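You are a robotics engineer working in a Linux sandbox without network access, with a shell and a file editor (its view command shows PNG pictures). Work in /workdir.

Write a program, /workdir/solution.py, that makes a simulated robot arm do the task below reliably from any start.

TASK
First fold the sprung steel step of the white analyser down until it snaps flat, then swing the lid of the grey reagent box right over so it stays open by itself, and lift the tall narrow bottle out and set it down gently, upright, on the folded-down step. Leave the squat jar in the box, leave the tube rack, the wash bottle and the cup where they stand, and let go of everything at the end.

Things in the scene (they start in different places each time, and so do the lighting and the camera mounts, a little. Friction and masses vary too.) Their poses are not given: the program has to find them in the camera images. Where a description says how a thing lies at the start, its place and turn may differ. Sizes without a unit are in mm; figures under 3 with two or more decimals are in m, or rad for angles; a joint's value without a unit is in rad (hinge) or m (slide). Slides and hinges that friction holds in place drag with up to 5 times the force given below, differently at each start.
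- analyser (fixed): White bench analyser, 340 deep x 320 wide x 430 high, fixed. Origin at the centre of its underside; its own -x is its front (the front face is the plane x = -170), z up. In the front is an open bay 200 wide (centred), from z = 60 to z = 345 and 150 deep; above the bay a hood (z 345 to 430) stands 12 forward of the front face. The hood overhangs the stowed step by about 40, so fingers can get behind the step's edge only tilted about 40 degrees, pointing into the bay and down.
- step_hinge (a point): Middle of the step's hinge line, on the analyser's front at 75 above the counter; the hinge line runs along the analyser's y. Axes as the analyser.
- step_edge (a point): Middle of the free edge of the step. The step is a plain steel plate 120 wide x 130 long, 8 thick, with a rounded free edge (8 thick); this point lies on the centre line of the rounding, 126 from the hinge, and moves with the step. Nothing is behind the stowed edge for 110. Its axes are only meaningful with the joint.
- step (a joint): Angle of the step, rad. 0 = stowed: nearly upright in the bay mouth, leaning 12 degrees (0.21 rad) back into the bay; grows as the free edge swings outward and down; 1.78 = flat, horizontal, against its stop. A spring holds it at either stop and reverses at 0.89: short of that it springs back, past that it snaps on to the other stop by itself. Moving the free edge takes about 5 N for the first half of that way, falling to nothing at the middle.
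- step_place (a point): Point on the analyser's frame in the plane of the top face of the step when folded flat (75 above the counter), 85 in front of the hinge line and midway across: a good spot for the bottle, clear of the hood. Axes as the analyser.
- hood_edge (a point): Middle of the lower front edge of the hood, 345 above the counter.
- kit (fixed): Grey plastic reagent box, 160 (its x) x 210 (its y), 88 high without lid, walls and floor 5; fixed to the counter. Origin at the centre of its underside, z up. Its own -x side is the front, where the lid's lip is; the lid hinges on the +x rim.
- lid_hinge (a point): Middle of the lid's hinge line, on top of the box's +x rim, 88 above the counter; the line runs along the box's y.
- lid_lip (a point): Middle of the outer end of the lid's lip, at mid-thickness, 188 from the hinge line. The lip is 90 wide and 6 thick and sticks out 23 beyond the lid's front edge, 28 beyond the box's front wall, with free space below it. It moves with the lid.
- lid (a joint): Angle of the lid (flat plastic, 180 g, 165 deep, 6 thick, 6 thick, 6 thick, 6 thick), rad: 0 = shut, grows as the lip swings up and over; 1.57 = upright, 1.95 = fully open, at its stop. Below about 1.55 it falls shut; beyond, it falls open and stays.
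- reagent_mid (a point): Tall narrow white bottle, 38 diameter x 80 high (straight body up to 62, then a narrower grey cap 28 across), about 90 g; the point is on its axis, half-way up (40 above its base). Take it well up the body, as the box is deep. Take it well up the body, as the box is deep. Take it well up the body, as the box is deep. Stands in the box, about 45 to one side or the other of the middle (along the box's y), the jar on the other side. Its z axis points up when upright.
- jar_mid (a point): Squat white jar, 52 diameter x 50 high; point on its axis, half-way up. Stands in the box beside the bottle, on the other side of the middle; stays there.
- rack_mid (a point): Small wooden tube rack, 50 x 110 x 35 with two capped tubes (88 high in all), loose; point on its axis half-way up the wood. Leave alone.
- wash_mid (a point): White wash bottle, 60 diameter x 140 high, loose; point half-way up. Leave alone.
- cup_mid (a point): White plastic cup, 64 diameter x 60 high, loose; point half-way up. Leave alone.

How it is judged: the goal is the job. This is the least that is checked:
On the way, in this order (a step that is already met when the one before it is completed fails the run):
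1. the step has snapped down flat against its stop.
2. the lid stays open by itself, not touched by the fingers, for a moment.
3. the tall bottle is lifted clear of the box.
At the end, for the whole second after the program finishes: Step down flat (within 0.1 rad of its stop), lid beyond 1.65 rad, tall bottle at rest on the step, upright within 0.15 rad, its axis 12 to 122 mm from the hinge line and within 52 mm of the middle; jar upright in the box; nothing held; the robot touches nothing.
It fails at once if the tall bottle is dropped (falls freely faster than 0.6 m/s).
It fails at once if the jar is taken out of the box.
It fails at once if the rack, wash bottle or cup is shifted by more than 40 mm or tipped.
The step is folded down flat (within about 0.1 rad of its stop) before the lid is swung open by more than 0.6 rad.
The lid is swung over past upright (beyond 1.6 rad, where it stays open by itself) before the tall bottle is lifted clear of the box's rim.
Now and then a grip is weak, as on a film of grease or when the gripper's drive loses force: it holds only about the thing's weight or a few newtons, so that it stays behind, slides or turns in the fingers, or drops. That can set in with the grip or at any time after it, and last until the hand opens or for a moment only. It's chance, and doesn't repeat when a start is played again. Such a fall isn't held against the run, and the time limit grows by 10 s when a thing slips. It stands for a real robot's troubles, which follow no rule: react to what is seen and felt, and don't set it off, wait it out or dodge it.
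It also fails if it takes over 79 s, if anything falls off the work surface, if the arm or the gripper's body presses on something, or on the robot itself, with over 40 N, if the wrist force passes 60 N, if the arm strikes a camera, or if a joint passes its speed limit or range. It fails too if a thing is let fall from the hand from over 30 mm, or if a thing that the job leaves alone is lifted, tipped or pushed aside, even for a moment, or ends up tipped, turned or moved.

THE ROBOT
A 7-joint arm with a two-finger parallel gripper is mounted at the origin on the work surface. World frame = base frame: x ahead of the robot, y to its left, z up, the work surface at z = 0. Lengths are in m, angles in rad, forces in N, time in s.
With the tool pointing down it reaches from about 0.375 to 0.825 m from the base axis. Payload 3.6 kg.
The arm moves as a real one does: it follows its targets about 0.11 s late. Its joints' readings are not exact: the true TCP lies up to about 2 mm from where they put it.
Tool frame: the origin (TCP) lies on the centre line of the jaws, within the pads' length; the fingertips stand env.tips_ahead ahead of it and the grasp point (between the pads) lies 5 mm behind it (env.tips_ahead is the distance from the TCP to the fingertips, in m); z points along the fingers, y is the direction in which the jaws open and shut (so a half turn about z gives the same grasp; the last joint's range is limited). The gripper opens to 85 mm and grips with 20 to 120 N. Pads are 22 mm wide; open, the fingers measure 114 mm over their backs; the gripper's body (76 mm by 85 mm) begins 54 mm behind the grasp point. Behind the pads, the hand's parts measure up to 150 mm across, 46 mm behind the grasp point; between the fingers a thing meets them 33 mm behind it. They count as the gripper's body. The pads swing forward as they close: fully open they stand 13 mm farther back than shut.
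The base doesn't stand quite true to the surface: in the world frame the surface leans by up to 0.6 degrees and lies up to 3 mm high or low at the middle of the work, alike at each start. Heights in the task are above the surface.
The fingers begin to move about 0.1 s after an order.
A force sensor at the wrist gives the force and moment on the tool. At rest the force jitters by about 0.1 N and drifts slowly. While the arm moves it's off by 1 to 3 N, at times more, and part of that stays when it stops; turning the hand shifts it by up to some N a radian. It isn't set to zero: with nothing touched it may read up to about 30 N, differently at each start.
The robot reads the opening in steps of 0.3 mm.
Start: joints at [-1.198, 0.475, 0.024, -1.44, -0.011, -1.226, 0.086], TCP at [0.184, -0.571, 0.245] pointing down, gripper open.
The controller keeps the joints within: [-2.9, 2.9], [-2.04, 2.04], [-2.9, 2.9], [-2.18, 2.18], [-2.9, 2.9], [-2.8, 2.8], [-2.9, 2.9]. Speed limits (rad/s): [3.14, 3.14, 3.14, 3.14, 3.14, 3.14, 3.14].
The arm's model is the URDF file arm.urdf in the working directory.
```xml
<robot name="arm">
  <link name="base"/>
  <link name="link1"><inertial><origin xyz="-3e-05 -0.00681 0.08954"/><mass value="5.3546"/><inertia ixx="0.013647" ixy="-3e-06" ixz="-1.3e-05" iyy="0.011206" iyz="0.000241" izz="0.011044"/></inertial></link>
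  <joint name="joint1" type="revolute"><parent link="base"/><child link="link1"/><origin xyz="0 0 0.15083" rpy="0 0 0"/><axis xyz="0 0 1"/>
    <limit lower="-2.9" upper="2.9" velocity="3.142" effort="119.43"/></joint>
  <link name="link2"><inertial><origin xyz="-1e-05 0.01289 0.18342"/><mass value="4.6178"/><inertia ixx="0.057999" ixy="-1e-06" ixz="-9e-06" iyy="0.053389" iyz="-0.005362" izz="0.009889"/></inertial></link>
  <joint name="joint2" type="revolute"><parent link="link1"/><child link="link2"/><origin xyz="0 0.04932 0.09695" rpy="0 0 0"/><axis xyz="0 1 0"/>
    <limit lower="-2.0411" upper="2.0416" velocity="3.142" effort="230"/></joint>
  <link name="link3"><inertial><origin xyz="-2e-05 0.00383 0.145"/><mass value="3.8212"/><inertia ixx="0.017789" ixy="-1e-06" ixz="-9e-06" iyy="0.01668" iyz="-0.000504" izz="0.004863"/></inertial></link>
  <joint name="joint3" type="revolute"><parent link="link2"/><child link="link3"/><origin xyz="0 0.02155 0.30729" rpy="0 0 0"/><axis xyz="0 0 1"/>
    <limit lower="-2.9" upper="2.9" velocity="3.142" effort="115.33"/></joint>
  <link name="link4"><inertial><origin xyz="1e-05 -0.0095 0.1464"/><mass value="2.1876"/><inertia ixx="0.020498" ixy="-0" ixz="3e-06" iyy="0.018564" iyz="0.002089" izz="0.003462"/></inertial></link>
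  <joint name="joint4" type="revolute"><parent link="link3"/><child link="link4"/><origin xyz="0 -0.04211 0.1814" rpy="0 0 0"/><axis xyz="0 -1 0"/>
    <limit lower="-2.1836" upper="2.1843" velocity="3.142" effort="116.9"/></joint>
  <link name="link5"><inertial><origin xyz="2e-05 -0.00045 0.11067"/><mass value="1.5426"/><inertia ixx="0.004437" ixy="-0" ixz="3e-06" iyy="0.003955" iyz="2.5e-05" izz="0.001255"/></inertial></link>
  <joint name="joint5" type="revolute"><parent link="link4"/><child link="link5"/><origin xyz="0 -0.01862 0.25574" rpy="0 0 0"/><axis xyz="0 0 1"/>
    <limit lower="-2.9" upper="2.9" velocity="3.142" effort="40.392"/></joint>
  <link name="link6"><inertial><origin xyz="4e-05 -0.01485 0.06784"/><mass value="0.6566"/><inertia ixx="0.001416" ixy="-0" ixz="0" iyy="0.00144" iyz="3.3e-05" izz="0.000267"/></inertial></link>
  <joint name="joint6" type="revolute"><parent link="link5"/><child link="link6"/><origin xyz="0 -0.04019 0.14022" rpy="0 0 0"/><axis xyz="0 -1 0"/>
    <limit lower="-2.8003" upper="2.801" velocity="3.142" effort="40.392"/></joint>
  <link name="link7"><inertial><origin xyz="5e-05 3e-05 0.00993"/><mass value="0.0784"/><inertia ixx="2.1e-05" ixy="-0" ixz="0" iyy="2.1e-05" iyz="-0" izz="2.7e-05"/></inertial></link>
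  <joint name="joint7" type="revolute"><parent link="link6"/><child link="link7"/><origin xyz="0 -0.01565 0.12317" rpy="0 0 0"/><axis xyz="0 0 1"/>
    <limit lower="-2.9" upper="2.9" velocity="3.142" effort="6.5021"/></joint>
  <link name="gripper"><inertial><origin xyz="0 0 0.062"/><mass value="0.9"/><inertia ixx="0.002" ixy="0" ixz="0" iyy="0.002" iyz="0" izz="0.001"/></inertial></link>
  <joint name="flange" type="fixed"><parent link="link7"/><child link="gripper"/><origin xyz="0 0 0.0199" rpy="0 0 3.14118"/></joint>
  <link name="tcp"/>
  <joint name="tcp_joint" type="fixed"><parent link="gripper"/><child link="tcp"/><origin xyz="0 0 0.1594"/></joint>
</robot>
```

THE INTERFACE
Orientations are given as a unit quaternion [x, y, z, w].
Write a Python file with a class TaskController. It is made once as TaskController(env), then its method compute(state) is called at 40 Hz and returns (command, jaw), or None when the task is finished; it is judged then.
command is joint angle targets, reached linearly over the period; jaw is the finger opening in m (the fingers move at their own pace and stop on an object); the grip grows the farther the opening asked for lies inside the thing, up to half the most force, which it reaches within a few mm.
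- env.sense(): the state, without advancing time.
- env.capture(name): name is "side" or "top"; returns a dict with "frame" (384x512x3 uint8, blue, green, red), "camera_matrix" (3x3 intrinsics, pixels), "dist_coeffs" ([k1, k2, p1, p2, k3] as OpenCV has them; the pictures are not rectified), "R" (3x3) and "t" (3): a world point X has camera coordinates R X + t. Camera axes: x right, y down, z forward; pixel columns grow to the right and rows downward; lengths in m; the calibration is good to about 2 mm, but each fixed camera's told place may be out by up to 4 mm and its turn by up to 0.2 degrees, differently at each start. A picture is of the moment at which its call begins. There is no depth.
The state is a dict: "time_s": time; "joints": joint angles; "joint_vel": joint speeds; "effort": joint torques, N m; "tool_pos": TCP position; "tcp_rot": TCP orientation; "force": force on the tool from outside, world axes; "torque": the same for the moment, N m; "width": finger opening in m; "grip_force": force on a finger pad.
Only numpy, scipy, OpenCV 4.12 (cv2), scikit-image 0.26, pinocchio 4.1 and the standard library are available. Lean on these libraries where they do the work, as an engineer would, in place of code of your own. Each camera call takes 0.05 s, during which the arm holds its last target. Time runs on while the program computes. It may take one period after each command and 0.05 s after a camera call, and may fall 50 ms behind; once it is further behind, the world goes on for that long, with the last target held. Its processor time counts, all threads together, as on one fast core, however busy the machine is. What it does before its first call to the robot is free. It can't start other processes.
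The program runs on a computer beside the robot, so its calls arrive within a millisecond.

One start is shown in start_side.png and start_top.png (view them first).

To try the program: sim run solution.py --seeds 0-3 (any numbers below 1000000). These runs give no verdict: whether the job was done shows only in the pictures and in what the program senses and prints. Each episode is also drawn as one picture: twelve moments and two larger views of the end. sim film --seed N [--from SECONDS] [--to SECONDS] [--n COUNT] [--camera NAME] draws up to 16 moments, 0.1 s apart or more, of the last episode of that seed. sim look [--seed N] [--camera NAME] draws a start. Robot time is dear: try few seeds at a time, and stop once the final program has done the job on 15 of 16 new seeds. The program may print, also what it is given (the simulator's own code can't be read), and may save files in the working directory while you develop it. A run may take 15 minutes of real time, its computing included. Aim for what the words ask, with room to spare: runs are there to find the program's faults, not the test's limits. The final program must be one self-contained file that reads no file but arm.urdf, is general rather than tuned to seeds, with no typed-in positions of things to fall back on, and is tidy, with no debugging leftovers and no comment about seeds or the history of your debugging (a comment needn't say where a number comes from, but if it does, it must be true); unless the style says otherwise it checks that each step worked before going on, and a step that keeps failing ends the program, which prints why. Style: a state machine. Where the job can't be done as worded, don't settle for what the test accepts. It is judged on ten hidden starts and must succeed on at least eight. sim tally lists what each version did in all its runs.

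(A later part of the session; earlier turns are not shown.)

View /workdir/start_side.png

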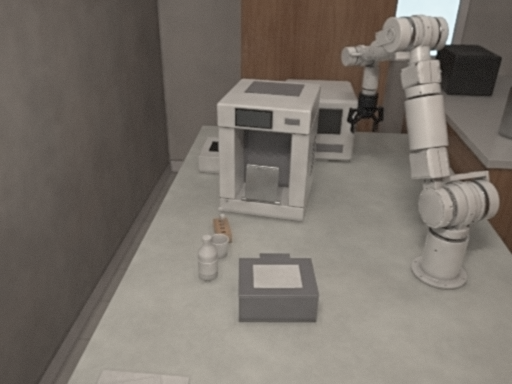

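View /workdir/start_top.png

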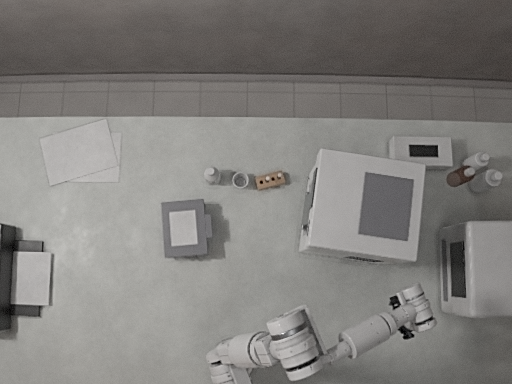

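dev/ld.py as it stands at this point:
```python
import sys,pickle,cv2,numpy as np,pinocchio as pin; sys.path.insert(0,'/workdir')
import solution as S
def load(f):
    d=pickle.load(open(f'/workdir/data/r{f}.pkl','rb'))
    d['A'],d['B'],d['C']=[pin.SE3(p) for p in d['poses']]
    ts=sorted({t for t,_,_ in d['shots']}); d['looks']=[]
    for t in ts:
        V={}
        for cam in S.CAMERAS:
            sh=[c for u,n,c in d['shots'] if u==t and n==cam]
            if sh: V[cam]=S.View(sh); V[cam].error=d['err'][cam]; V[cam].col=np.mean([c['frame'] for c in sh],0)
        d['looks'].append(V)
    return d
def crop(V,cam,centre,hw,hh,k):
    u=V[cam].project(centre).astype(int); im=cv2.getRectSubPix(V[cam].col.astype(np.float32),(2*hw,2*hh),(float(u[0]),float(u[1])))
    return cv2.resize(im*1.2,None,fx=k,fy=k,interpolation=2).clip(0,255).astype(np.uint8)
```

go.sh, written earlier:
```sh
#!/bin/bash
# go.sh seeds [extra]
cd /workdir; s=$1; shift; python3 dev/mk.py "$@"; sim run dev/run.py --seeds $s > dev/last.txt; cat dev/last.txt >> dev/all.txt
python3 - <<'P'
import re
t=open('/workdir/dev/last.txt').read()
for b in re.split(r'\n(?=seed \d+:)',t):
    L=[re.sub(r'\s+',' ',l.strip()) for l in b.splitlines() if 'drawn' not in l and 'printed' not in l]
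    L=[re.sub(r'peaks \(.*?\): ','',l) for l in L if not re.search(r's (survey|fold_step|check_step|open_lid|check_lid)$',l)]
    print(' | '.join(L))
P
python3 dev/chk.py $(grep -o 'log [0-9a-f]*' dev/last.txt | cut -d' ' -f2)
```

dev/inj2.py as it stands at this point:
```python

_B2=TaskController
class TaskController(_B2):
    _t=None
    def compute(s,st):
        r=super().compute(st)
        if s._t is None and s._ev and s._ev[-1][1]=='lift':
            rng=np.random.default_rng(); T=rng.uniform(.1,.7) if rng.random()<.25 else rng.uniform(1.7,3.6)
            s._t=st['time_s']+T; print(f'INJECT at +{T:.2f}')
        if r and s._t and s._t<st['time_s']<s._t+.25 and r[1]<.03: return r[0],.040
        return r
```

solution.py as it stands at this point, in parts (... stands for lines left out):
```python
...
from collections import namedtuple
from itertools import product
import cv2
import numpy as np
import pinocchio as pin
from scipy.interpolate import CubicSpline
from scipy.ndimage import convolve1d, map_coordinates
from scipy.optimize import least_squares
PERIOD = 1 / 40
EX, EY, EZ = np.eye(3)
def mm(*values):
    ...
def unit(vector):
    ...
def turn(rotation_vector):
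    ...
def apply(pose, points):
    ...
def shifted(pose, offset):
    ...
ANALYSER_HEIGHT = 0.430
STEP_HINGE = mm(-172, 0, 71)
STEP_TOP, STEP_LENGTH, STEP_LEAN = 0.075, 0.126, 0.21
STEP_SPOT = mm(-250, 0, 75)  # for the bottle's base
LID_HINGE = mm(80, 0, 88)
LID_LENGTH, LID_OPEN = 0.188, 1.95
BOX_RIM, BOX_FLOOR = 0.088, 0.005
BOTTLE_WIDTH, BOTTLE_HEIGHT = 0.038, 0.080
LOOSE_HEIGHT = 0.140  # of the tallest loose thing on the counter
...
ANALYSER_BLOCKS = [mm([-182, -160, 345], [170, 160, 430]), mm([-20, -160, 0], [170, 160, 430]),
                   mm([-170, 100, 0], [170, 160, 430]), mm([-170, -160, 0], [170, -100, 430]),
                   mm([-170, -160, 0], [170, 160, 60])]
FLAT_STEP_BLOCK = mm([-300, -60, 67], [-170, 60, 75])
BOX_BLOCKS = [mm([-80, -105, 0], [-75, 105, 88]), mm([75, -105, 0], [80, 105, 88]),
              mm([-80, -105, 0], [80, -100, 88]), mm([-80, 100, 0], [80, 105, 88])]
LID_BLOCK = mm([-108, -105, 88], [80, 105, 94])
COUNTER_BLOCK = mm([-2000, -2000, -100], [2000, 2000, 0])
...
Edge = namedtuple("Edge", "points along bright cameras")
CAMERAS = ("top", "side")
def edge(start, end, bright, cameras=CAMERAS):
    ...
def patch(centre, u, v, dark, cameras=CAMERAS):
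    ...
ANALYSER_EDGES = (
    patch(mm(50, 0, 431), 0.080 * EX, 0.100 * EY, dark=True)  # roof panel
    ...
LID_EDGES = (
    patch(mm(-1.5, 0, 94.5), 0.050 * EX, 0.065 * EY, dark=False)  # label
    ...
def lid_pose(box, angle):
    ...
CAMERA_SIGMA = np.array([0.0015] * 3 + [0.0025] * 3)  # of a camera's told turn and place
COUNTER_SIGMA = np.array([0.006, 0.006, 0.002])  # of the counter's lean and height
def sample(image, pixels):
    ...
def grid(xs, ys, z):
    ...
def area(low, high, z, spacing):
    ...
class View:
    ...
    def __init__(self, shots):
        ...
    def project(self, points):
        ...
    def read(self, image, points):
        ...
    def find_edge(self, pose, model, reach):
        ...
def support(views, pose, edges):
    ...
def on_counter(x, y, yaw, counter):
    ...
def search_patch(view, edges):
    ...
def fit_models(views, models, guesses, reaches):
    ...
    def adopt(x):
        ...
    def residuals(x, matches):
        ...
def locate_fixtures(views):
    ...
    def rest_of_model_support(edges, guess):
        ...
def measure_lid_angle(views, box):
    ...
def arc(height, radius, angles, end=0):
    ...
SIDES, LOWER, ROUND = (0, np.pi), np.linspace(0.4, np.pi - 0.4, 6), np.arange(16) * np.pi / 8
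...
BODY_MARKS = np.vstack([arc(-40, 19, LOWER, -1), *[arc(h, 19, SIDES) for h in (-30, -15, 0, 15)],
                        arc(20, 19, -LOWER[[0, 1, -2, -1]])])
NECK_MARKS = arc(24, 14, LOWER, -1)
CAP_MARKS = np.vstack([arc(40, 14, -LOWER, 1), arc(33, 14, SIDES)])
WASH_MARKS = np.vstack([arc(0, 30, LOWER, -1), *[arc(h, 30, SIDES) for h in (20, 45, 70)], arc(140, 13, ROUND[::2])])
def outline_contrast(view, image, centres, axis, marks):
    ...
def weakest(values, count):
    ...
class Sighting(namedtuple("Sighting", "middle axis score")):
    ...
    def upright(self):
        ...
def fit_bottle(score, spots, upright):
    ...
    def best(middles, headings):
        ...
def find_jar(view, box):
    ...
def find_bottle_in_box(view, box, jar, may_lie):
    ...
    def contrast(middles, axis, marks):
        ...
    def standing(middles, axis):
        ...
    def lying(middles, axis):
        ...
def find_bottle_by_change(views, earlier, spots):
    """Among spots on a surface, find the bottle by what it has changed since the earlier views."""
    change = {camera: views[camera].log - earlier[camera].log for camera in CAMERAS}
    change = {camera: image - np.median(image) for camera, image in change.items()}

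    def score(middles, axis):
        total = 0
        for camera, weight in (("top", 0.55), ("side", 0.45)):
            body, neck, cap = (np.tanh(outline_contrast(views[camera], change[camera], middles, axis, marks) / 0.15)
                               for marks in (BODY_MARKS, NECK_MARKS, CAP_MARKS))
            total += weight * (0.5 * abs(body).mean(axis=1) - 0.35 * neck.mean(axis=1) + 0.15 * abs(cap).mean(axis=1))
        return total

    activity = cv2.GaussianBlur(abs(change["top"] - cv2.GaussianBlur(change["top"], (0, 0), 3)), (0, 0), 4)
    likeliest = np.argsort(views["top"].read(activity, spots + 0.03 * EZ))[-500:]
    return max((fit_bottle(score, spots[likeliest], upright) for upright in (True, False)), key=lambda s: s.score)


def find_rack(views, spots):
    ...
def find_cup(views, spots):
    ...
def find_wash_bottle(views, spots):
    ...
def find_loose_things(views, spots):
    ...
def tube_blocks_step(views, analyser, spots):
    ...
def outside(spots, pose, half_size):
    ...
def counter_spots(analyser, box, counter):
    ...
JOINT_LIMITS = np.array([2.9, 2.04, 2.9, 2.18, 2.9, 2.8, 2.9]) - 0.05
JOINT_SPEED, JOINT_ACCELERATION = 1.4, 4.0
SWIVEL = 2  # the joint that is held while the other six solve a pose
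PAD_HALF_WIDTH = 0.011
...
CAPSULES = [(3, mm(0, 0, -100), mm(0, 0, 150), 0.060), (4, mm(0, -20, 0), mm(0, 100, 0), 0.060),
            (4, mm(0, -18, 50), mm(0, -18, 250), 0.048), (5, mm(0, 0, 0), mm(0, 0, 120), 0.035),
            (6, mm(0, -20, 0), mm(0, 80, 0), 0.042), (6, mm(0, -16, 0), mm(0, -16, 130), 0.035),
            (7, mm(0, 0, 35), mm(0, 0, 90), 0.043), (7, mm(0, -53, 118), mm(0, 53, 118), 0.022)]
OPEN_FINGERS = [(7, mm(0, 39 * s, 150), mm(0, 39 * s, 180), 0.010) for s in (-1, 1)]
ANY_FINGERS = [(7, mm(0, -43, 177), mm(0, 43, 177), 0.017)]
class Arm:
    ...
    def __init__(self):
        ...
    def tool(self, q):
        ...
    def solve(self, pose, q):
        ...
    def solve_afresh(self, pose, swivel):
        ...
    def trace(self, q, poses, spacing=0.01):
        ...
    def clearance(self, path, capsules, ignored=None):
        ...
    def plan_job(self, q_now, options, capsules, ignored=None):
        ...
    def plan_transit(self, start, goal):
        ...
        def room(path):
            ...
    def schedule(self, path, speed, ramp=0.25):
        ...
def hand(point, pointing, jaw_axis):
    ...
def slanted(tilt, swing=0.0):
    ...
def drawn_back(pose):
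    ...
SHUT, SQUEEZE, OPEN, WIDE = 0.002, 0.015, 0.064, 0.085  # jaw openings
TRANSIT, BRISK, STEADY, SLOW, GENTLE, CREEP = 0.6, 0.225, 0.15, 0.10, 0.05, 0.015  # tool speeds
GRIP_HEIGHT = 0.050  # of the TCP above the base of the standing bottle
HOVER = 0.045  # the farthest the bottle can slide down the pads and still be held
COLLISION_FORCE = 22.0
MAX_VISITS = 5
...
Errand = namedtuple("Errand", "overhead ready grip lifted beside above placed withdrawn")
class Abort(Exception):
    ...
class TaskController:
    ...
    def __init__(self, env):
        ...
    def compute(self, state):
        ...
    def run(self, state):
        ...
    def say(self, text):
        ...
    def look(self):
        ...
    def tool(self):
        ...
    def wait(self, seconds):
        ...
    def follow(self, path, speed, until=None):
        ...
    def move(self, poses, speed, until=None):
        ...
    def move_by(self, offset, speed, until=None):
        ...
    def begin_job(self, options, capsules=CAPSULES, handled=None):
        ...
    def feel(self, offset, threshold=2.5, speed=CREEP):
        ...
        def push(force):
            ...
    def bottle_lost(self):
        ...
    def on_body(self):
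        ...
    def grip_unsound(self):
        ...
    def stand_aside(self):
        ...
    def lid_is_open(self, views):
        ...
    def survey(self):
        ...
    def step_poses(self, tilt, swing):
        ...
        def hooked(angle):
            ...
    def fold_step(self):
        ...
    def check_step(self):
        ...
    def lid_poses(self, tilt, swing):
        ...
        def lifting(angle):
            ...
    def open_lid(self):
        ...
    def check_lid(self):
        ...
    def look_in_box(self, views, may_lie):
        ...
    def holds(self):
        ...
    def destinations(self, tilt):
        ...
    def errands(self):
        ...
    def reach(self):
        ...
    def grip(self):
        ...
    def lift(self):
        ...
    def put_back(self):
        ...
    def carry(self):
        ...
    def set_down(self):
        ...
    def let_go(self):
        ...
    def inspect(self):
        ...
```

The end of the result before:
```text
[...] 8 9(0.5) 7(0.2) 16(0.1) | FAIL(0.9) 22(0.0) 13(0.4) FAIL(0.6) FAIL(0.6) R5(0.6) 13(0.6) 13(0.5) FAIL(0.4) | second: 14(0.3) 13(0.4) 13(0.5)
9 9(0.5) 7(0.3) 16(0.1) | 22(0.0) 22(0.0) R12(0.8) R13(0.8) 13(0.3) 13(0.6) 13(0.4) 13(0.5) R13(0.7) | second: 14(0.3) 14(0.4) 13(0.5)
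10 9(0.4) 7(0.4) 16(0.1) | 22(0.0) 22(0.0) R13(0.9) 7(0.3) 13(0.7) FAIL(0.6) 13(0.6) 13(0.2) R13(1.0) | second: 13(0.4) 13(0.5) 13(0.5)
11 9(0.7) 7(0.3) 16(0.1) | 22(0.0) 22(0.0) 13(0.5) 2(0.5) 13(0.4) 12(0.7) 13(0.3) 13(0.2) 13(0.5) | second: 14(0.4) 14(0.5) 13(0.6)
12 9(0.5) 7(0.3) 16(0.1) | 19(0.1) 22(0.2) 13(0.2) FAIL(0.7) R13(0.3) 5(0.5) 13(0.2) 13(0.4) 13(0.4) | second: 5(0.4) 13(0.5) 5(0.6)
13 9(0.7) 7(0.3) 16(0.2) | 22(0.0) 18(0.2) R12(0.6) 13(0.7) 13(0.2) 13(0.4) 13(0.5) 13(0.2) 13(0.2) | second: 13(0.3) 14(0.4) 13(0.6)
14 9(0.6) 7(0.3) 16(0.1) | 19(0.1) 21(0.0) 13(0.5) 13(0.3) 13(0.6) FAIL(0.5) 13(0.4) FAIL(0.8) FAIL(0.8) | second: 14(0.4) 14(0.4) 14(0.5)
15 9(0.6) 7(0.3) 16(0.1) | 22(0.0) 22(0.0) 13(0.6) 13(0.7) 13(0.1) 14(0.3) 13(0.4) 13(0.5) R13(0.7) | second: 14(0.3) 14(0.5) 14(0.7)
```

```bash
cd /workdir; cat > dev/tu.py <<'E'
import sys,glob; sys.path.insert(0,'/workdir/dev')
from ld import *
import solution
from solution import *
np.set_printoptions(suppress=True,precision=2,linewidth=250)
fb=solution.fit_bottle;rec=[]
def w(*a): r=fb(*a);rec.append(r);return r
solution.fit_bottle=w
for f in '1b271f 70e777 9274f0 831362 d77c98 3d263f 8f60c4 62485a b159c5 31a108 0863aa 6ee368 3205d6'.split():
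    d=load(f);A,B,C=d['A'],d['B'],d['C'];R=d['looks'][1]
    V=d['looks'][2 if f=='3d263f' else -1]
    comp=lambda b:np.array([[(abs(x).mean() if i!=1 else -x.mean()) for i,m in enumerate((BODY_MARKS,NECK_MARKS,CAP_MARKS)) for x in [np.tanh(outline_contrast(V[k],V[k].log-R[k].log,b.middle[None],b.axis,m)/.15)]] for k in CAMERAS]).ravel()
    rec.clear();sp=outside(counter_spots(A,B,C),A,mm(300,60)) if f in'1b271f 70e777 9274f0 831362 d77c98 3205d6' else apply(A,area(*FLAT_STEP_BLOCK[:,:2],.075,.004))
    find_bottle_by_change(V,R,sp)
    print(f,*[f'{b.score:.2f} {comp(b)} {b.middle[:2]*1e3}' for b in rec])
E
OMP_NUM_THREADS=1 python3 dev/tu.py
```

```text
1b271f 0.45 [0.68 0.94 0.68 0.11 0.   0.03] [570.99  20.47] 0.41 [ 0.47  0.97  0.84  0.2  -0.19  0.2 ] [543.99  12.47]
70e777 0.48 [0.41 0.96 0.54 0.54 0.07 0.11] [538.    25.02] 0.83 [0.82 1.   0.96 0.51 0.97 0.98] [534.    -5.98]
9274f0 0.42 [0.41 0.13 0.44 0.52 0.6  0.45] [ 386.   -221.51] 0.58 [ 0.62  0.99  0.86  0.54 -0.09  0.5 ] [ 381.   -261.51]
831362 0.43 [0.61 0.72 0.57 0.33 0.01 0.04] [444.99  -8.65] 0.72 [0.67 0.99 0.95 0.24 0.96 0.91] [443.99  15.35]
d77c98 0.45 [0.32 0.78 0.77 0.49 0.22 0.06] [ 480.   -210.51] 0.71 [0.59 0.95 0.88 0.74 0.7  0.2 ] [ 458.   -233.51]
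3d263f 0.77 [0.68 0.87 0.78 0.74 0.98 0.4 ] [ 554.34 -168.83] 0.49 [0.25 0.71 0.16 0.9  0.17 0.65] [ 558.88 -172.88]
8f60c4 0.74 [0.73 0.83 0.58 0.58 0.99 0.7 ] [ 465.71 -150.2 ] 0.49 [0.17 0.93 0.6  0.66 0.15 0.57] [ 466.6  -193.38]
62485a 0.77 [0.56 0.94 0.73 0.76 0.94 0.75] [ 510.83 -216.61] 0.56 [0.62 0.67 0.13 0.39 0.96 0.18] [ 516.41 -217.3 ]
b159c5 0.80 [0.83 0.83 0.96 0.69 0.82 0.63] [ 586.67 -226.92] 0.56 [0.31 0.76 0.7  0.66 0.44 0.8 ] [ 593.19 -247.88]
31a108 0.79 [0.64 0.98 0.71 0.79 0.86 0.84] [ 608.46 -266.69] 0.58 [0.35 0.85 0.59 0.48 0.91 0.31] [ 615.72 -266.62]
0863aa 0.75 [0.6  0.91 0.69 0.79 0.99 0.33] [ 509.04 -203.12] 0.54 [0.28 0.51 0.72 0.79 0.54 0.7 ] [ 511.06 -228.33]
6ee368 0.78 [0.75 0.88 0.67 0.78 1.   0.19] [ 515.87 -221.61] 0.55 [0.35 0.74 0.34 0.54 0.95 0.27] [ 519.83 -229.42]
3205d6 0.18 [0.1  0.01 0.14 0.27 0.47 0.07] [420.   121.14] 0.45 [0.09 0.99 0.65 0.44 0.43 0.18] [404.   126.14]
```

```bash
cd /workdir; python3 - <<'E'
s=open('solution.py').read()
a="    return max((fit_bottle(score, spots[likeliest], upright) for upright in (True, False)), key=lambda s: s.score)\n"
assert a in s
s=s.replace(a,'''    stands, lies = (fit_bottle(score, spots[likeliest], upright) for upright in (True, False))
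    # From above, the cap of a lying bottle can pass for a standing one; the longer outline is better evidence.
    return stands if stands.score > lies.score + 0.07 else lies
''')
open('solution.py','w').write(s)
E
sed -i 's/T=rng.uniform(.1,.7) if rng.random()<.25 else rng.uniform(1.7,3.6)/T=rng.uniform(1.8,3.0)/' dev/inj2.py
time dev/go.sh 38-45 dev/inj2.py
```

View /workdir/pics/c.png

```text
seed 38: ran (35.78 s, 0.83 s of it while the program computed) | {'wrist_N': 11.24, 'joint_speed': 0.45} | log 93c40d | 11.2 s the step lies -0.5 mm from flat | 21.2 s the lid stands at 1.95 rad | 21.2 s reach | 25.3 s grip | 26.5 s lift | INJECT at +2.98 | 27.6 s carry | 29.6 s set_down | 30.0 s no support was felt under the bottle | 30.0 s let_go | 31.7 s inspect | 34.0 s the lid stands at 1.95 rad | 34.0 s the bottle stands on the step, 32 mm from the spot | 34.0 s done
seed 39: ran (51.28 s, 1.76 s of it while the program computed) | {'wrist_N': 10.97, 'joint_speed': 0.47} | log e037be | 11.2 s the step lies -2.3 mm from flat | 21.0 s the lid stands at 1.96 rad | 21.0 s reach | 25.1 s grip | 26.2 s lift | INJECT at +2.11 | 27.4 s carry | 28.9 s the bottle has slipped out | 29.2 s let_go | 31.0 s inspect | 33.1 s the lid stands at 1.95 rad | 33.1 s the bottle stands at [ 0.535 -0.027 0.042] | 33.1 s reach | 38.1 s grip | 39.2 s lift | 40.5 s carry | 41.6 s set_down | 45.4 s let_go | 47.2 s inspect | 49.5 s the lid stands at 1.95 rad | 49.5 s the bottle stands on the step, 2 mm from the spot | 49.5 s done
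seed 40: ran (55.51 s, 2.03 s of it while the program computed) | {'wrist_N': 9.17, 'joint_speed': 0.46} | log 635b13 | 11.2 s the step lies -0.9 mm from flat | 21.1 s the lid stands at 1.94 rad | 21.1 s reach | 25.3 s grip | 26.4 s lift | INJECT at +2.48 | 27.6 s carry | 29.4 s the bottle has slipped out | 29.8 s let_go | 31.6 s inspect | 33.9 s the lid stands at 1.94 rad | 33.9 s the bottle lies at [0.596 0.025 0.021] | 33.9 s reach | 40.0 s grip | 41.2 s lift | 42.7 s carry | 45.9 s set_down | 49.1 s let_go | 51.2 s inspect | 53.7 s the lid stands at 1.94 rad | 53.7 s the bottle stands on the step, 5 mm from the spot | 53.7 s done
seed 41: stopped at 79.00 s: out of time (79.0 s, 4.9 s of it while the program computed) | {'wrist_N': 16.21, 'joint_speed': 0.46} | log 61b7b5 | 11.3 s the step lies -2.0 mm from flat | 21.2 s the lid stands at 1.96 rad | 21.2 s reach | 25.1 s grip | 26.2 s lift | INJECT at +1.98 | 27.4 s carry | 28.7 s the bottle has slipped out | 29.1 s let_go | 30.8 s inspect | 32.9 s the lid stands at 1.96 rad | 32.9 s the bottle stands at [0.647 0.223 0.049] | 32.9 s reach | 38.8 s grip | 39.9 s poor grip: 15.0 mm, 0 N | 39.9 s let_go | 42.0 s inspect | 44.6 s the lid stands at 1.96 rad | 44.6 s the bottle lies at [0.54 0.06 0.021] | 44.6 s reach | 50.3 s grip | 51.4 s lift | 52.9 s carry | 54.4 s set_down | 58.2 s let_go | 60.5 s inspect | 63.0 s the lid stands at 1.96 rad | 63.0 s the bottle lies at [ 0.532 -0.017 0.021] | 63.0 s reach | 67.8 s grip | 69.0 s lift | 69.0 s put_back | 71.3 s let_go | 73.7 s inspect | 75.6 s the lid stands at 1.96 rad | 75.6 s the bottle lies at [ 0.527 -0.014 0.021] | 75.6 s reach
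seed 42: ran (56.17 s, 1.94 s of it while the program computed) | {'wrist_N': 10.28, 'joint_speed': 0.45} | log 584a10 | 11.1 s the step lies -1.3 mm from flat | 20.9 s the lid stands at 1.95 rad | 20.9 s reach | 25.0 s grip | 26.1 s lift | INJECT at +2.23 | 27.3 s carry | 28.9 s the bottle has slipped out | 29.3 s let_go | 31.0 s inspect | 33.1 s the lid stands at 1.95 rad | 33.1 s the bottle lies at [ 0.501 -0.039 0.021] | 33.1 s reach | 39.0 s grip | 40.1 s poor grip: 37.8 mm, 3 N | 40.6 s grip | 41.8 s lift | 43.3 s carry | 45.7 s set_down | 49.6 s let_go | 51.5 s inspect | 54.5 s the lid stands at 1.95 rad | 54.5 s the bottle stands on the step, 5 mm from the spot | 54.5 s done
seed 43: ran (53.45 s, 1.43 s of it while the program computed) | {'wrist_N': 9.63, 'joint_speed': 0.46} | log dc2a57 | 11.2 s the step lies -2.2 mm from flat | 21.2 s the lid stands at 1.96 rad | 21.2 s reach | 25.1 s grip | 26.3 s lift | INJECT at +2.17 | 27.4 s carry | 29.0 s the bottle has slipped out | 29.4 s let_go | 31.1 s inspect | 33.2 s the lid stands at 1.96 rad | 33.2 s the bottle lies at [0.446 0.014 0.021] | 33.2 s reach | 38.2 s grip | 39.4 s lift | 41.1 s carry | 43.4 s set_down | 47.0 s let_go | 49.2 s inspect | 51.8 s the lid stands at 1.96 rad | 51.8 s the bottle stands on the step, 5 mm from the spot | 51.8 s done
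seed 44: ran (53.92 s, 2.27 s of it while the program computed) | {'wrist_N': 10.21, 'joint_speed': 0.45} | log 4ca1c2 | 11.1 s the step lies +0.1 mm from flat | 20.9 s the lid stands at 1.95 rad | 20.9 s reach | 24.9 s grip | 26.1 s lift | INJECT at +1.80 | 27.2 s carry | 28.4 s the bottle has slipped out | 28.8 s let_go | 30.5 s inspect | 32.5 s the lid stands at 1.95 rad | 32.5 s the bottle lies at [0.535 0.033 0.02 ] | 32.5 s reach | 38.5 s grip | 39.7 s lift | 41.1 s carry | 43.7 s set_down | 47.5 s let_go | 49.4 s inspect | 52.2 s the lid stands at 1.95 rad | 52.2 s the bottle stands on the step, 6 mm from the spot | 52.2 s done
seed 45: ran (53.24 s, 1.69 s of it while the program computed) | {'wrist_N': 13.85, 'joint_speed': 0.45} | log 752d24 | 11.0 s the step lies -1.1 mm from flat | 20.9 s the lid stands at 1.95 rad | 20.9 s reach | 24.8 s grip | 25.9 s poor grip: 37.8 mm, 5 N | 26.4 s grip | 27.6 s lift | INJECT at +2.03 | 28.8 s carry | 30.1 s the bottle has slipped out | 30.6 s let_go | 32.3 s inspect | 34.2 s the lid stands at 1.95 rad | 34.2 s the bottle stands at [0.457 0.102 0.041] | 34.2 s reach | 39.2 s grip | 40.4 s lift | 41.7 s carry | 43.5 s set_down | 47.3 s let_go | 49.1 s inspect | 51.5 s the lid stands at 1.95 rad | 51.5 s the bottle stands on the step, 4 mm from the spot | 51.5 s done | 8 run
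93c40d width 0.020944 grip pct5 0.0
e037be width 0.020944 grip pct5 0.0
635b13 width 0.020944 grip pct5 1.8
61b7b5 width 0.0204 grip pct5 0.0
584a10 width 0.020944 grip pct5 0.0
dc2a57 width 0.020944 grip pct5 0.0
4ca1c2 width 0.020944 grip pct5 0.0
752d24 width 0.020944 grip pct5 0.0

real	3m21.815s
user	0m2.170s
sys	0m0.426s
```

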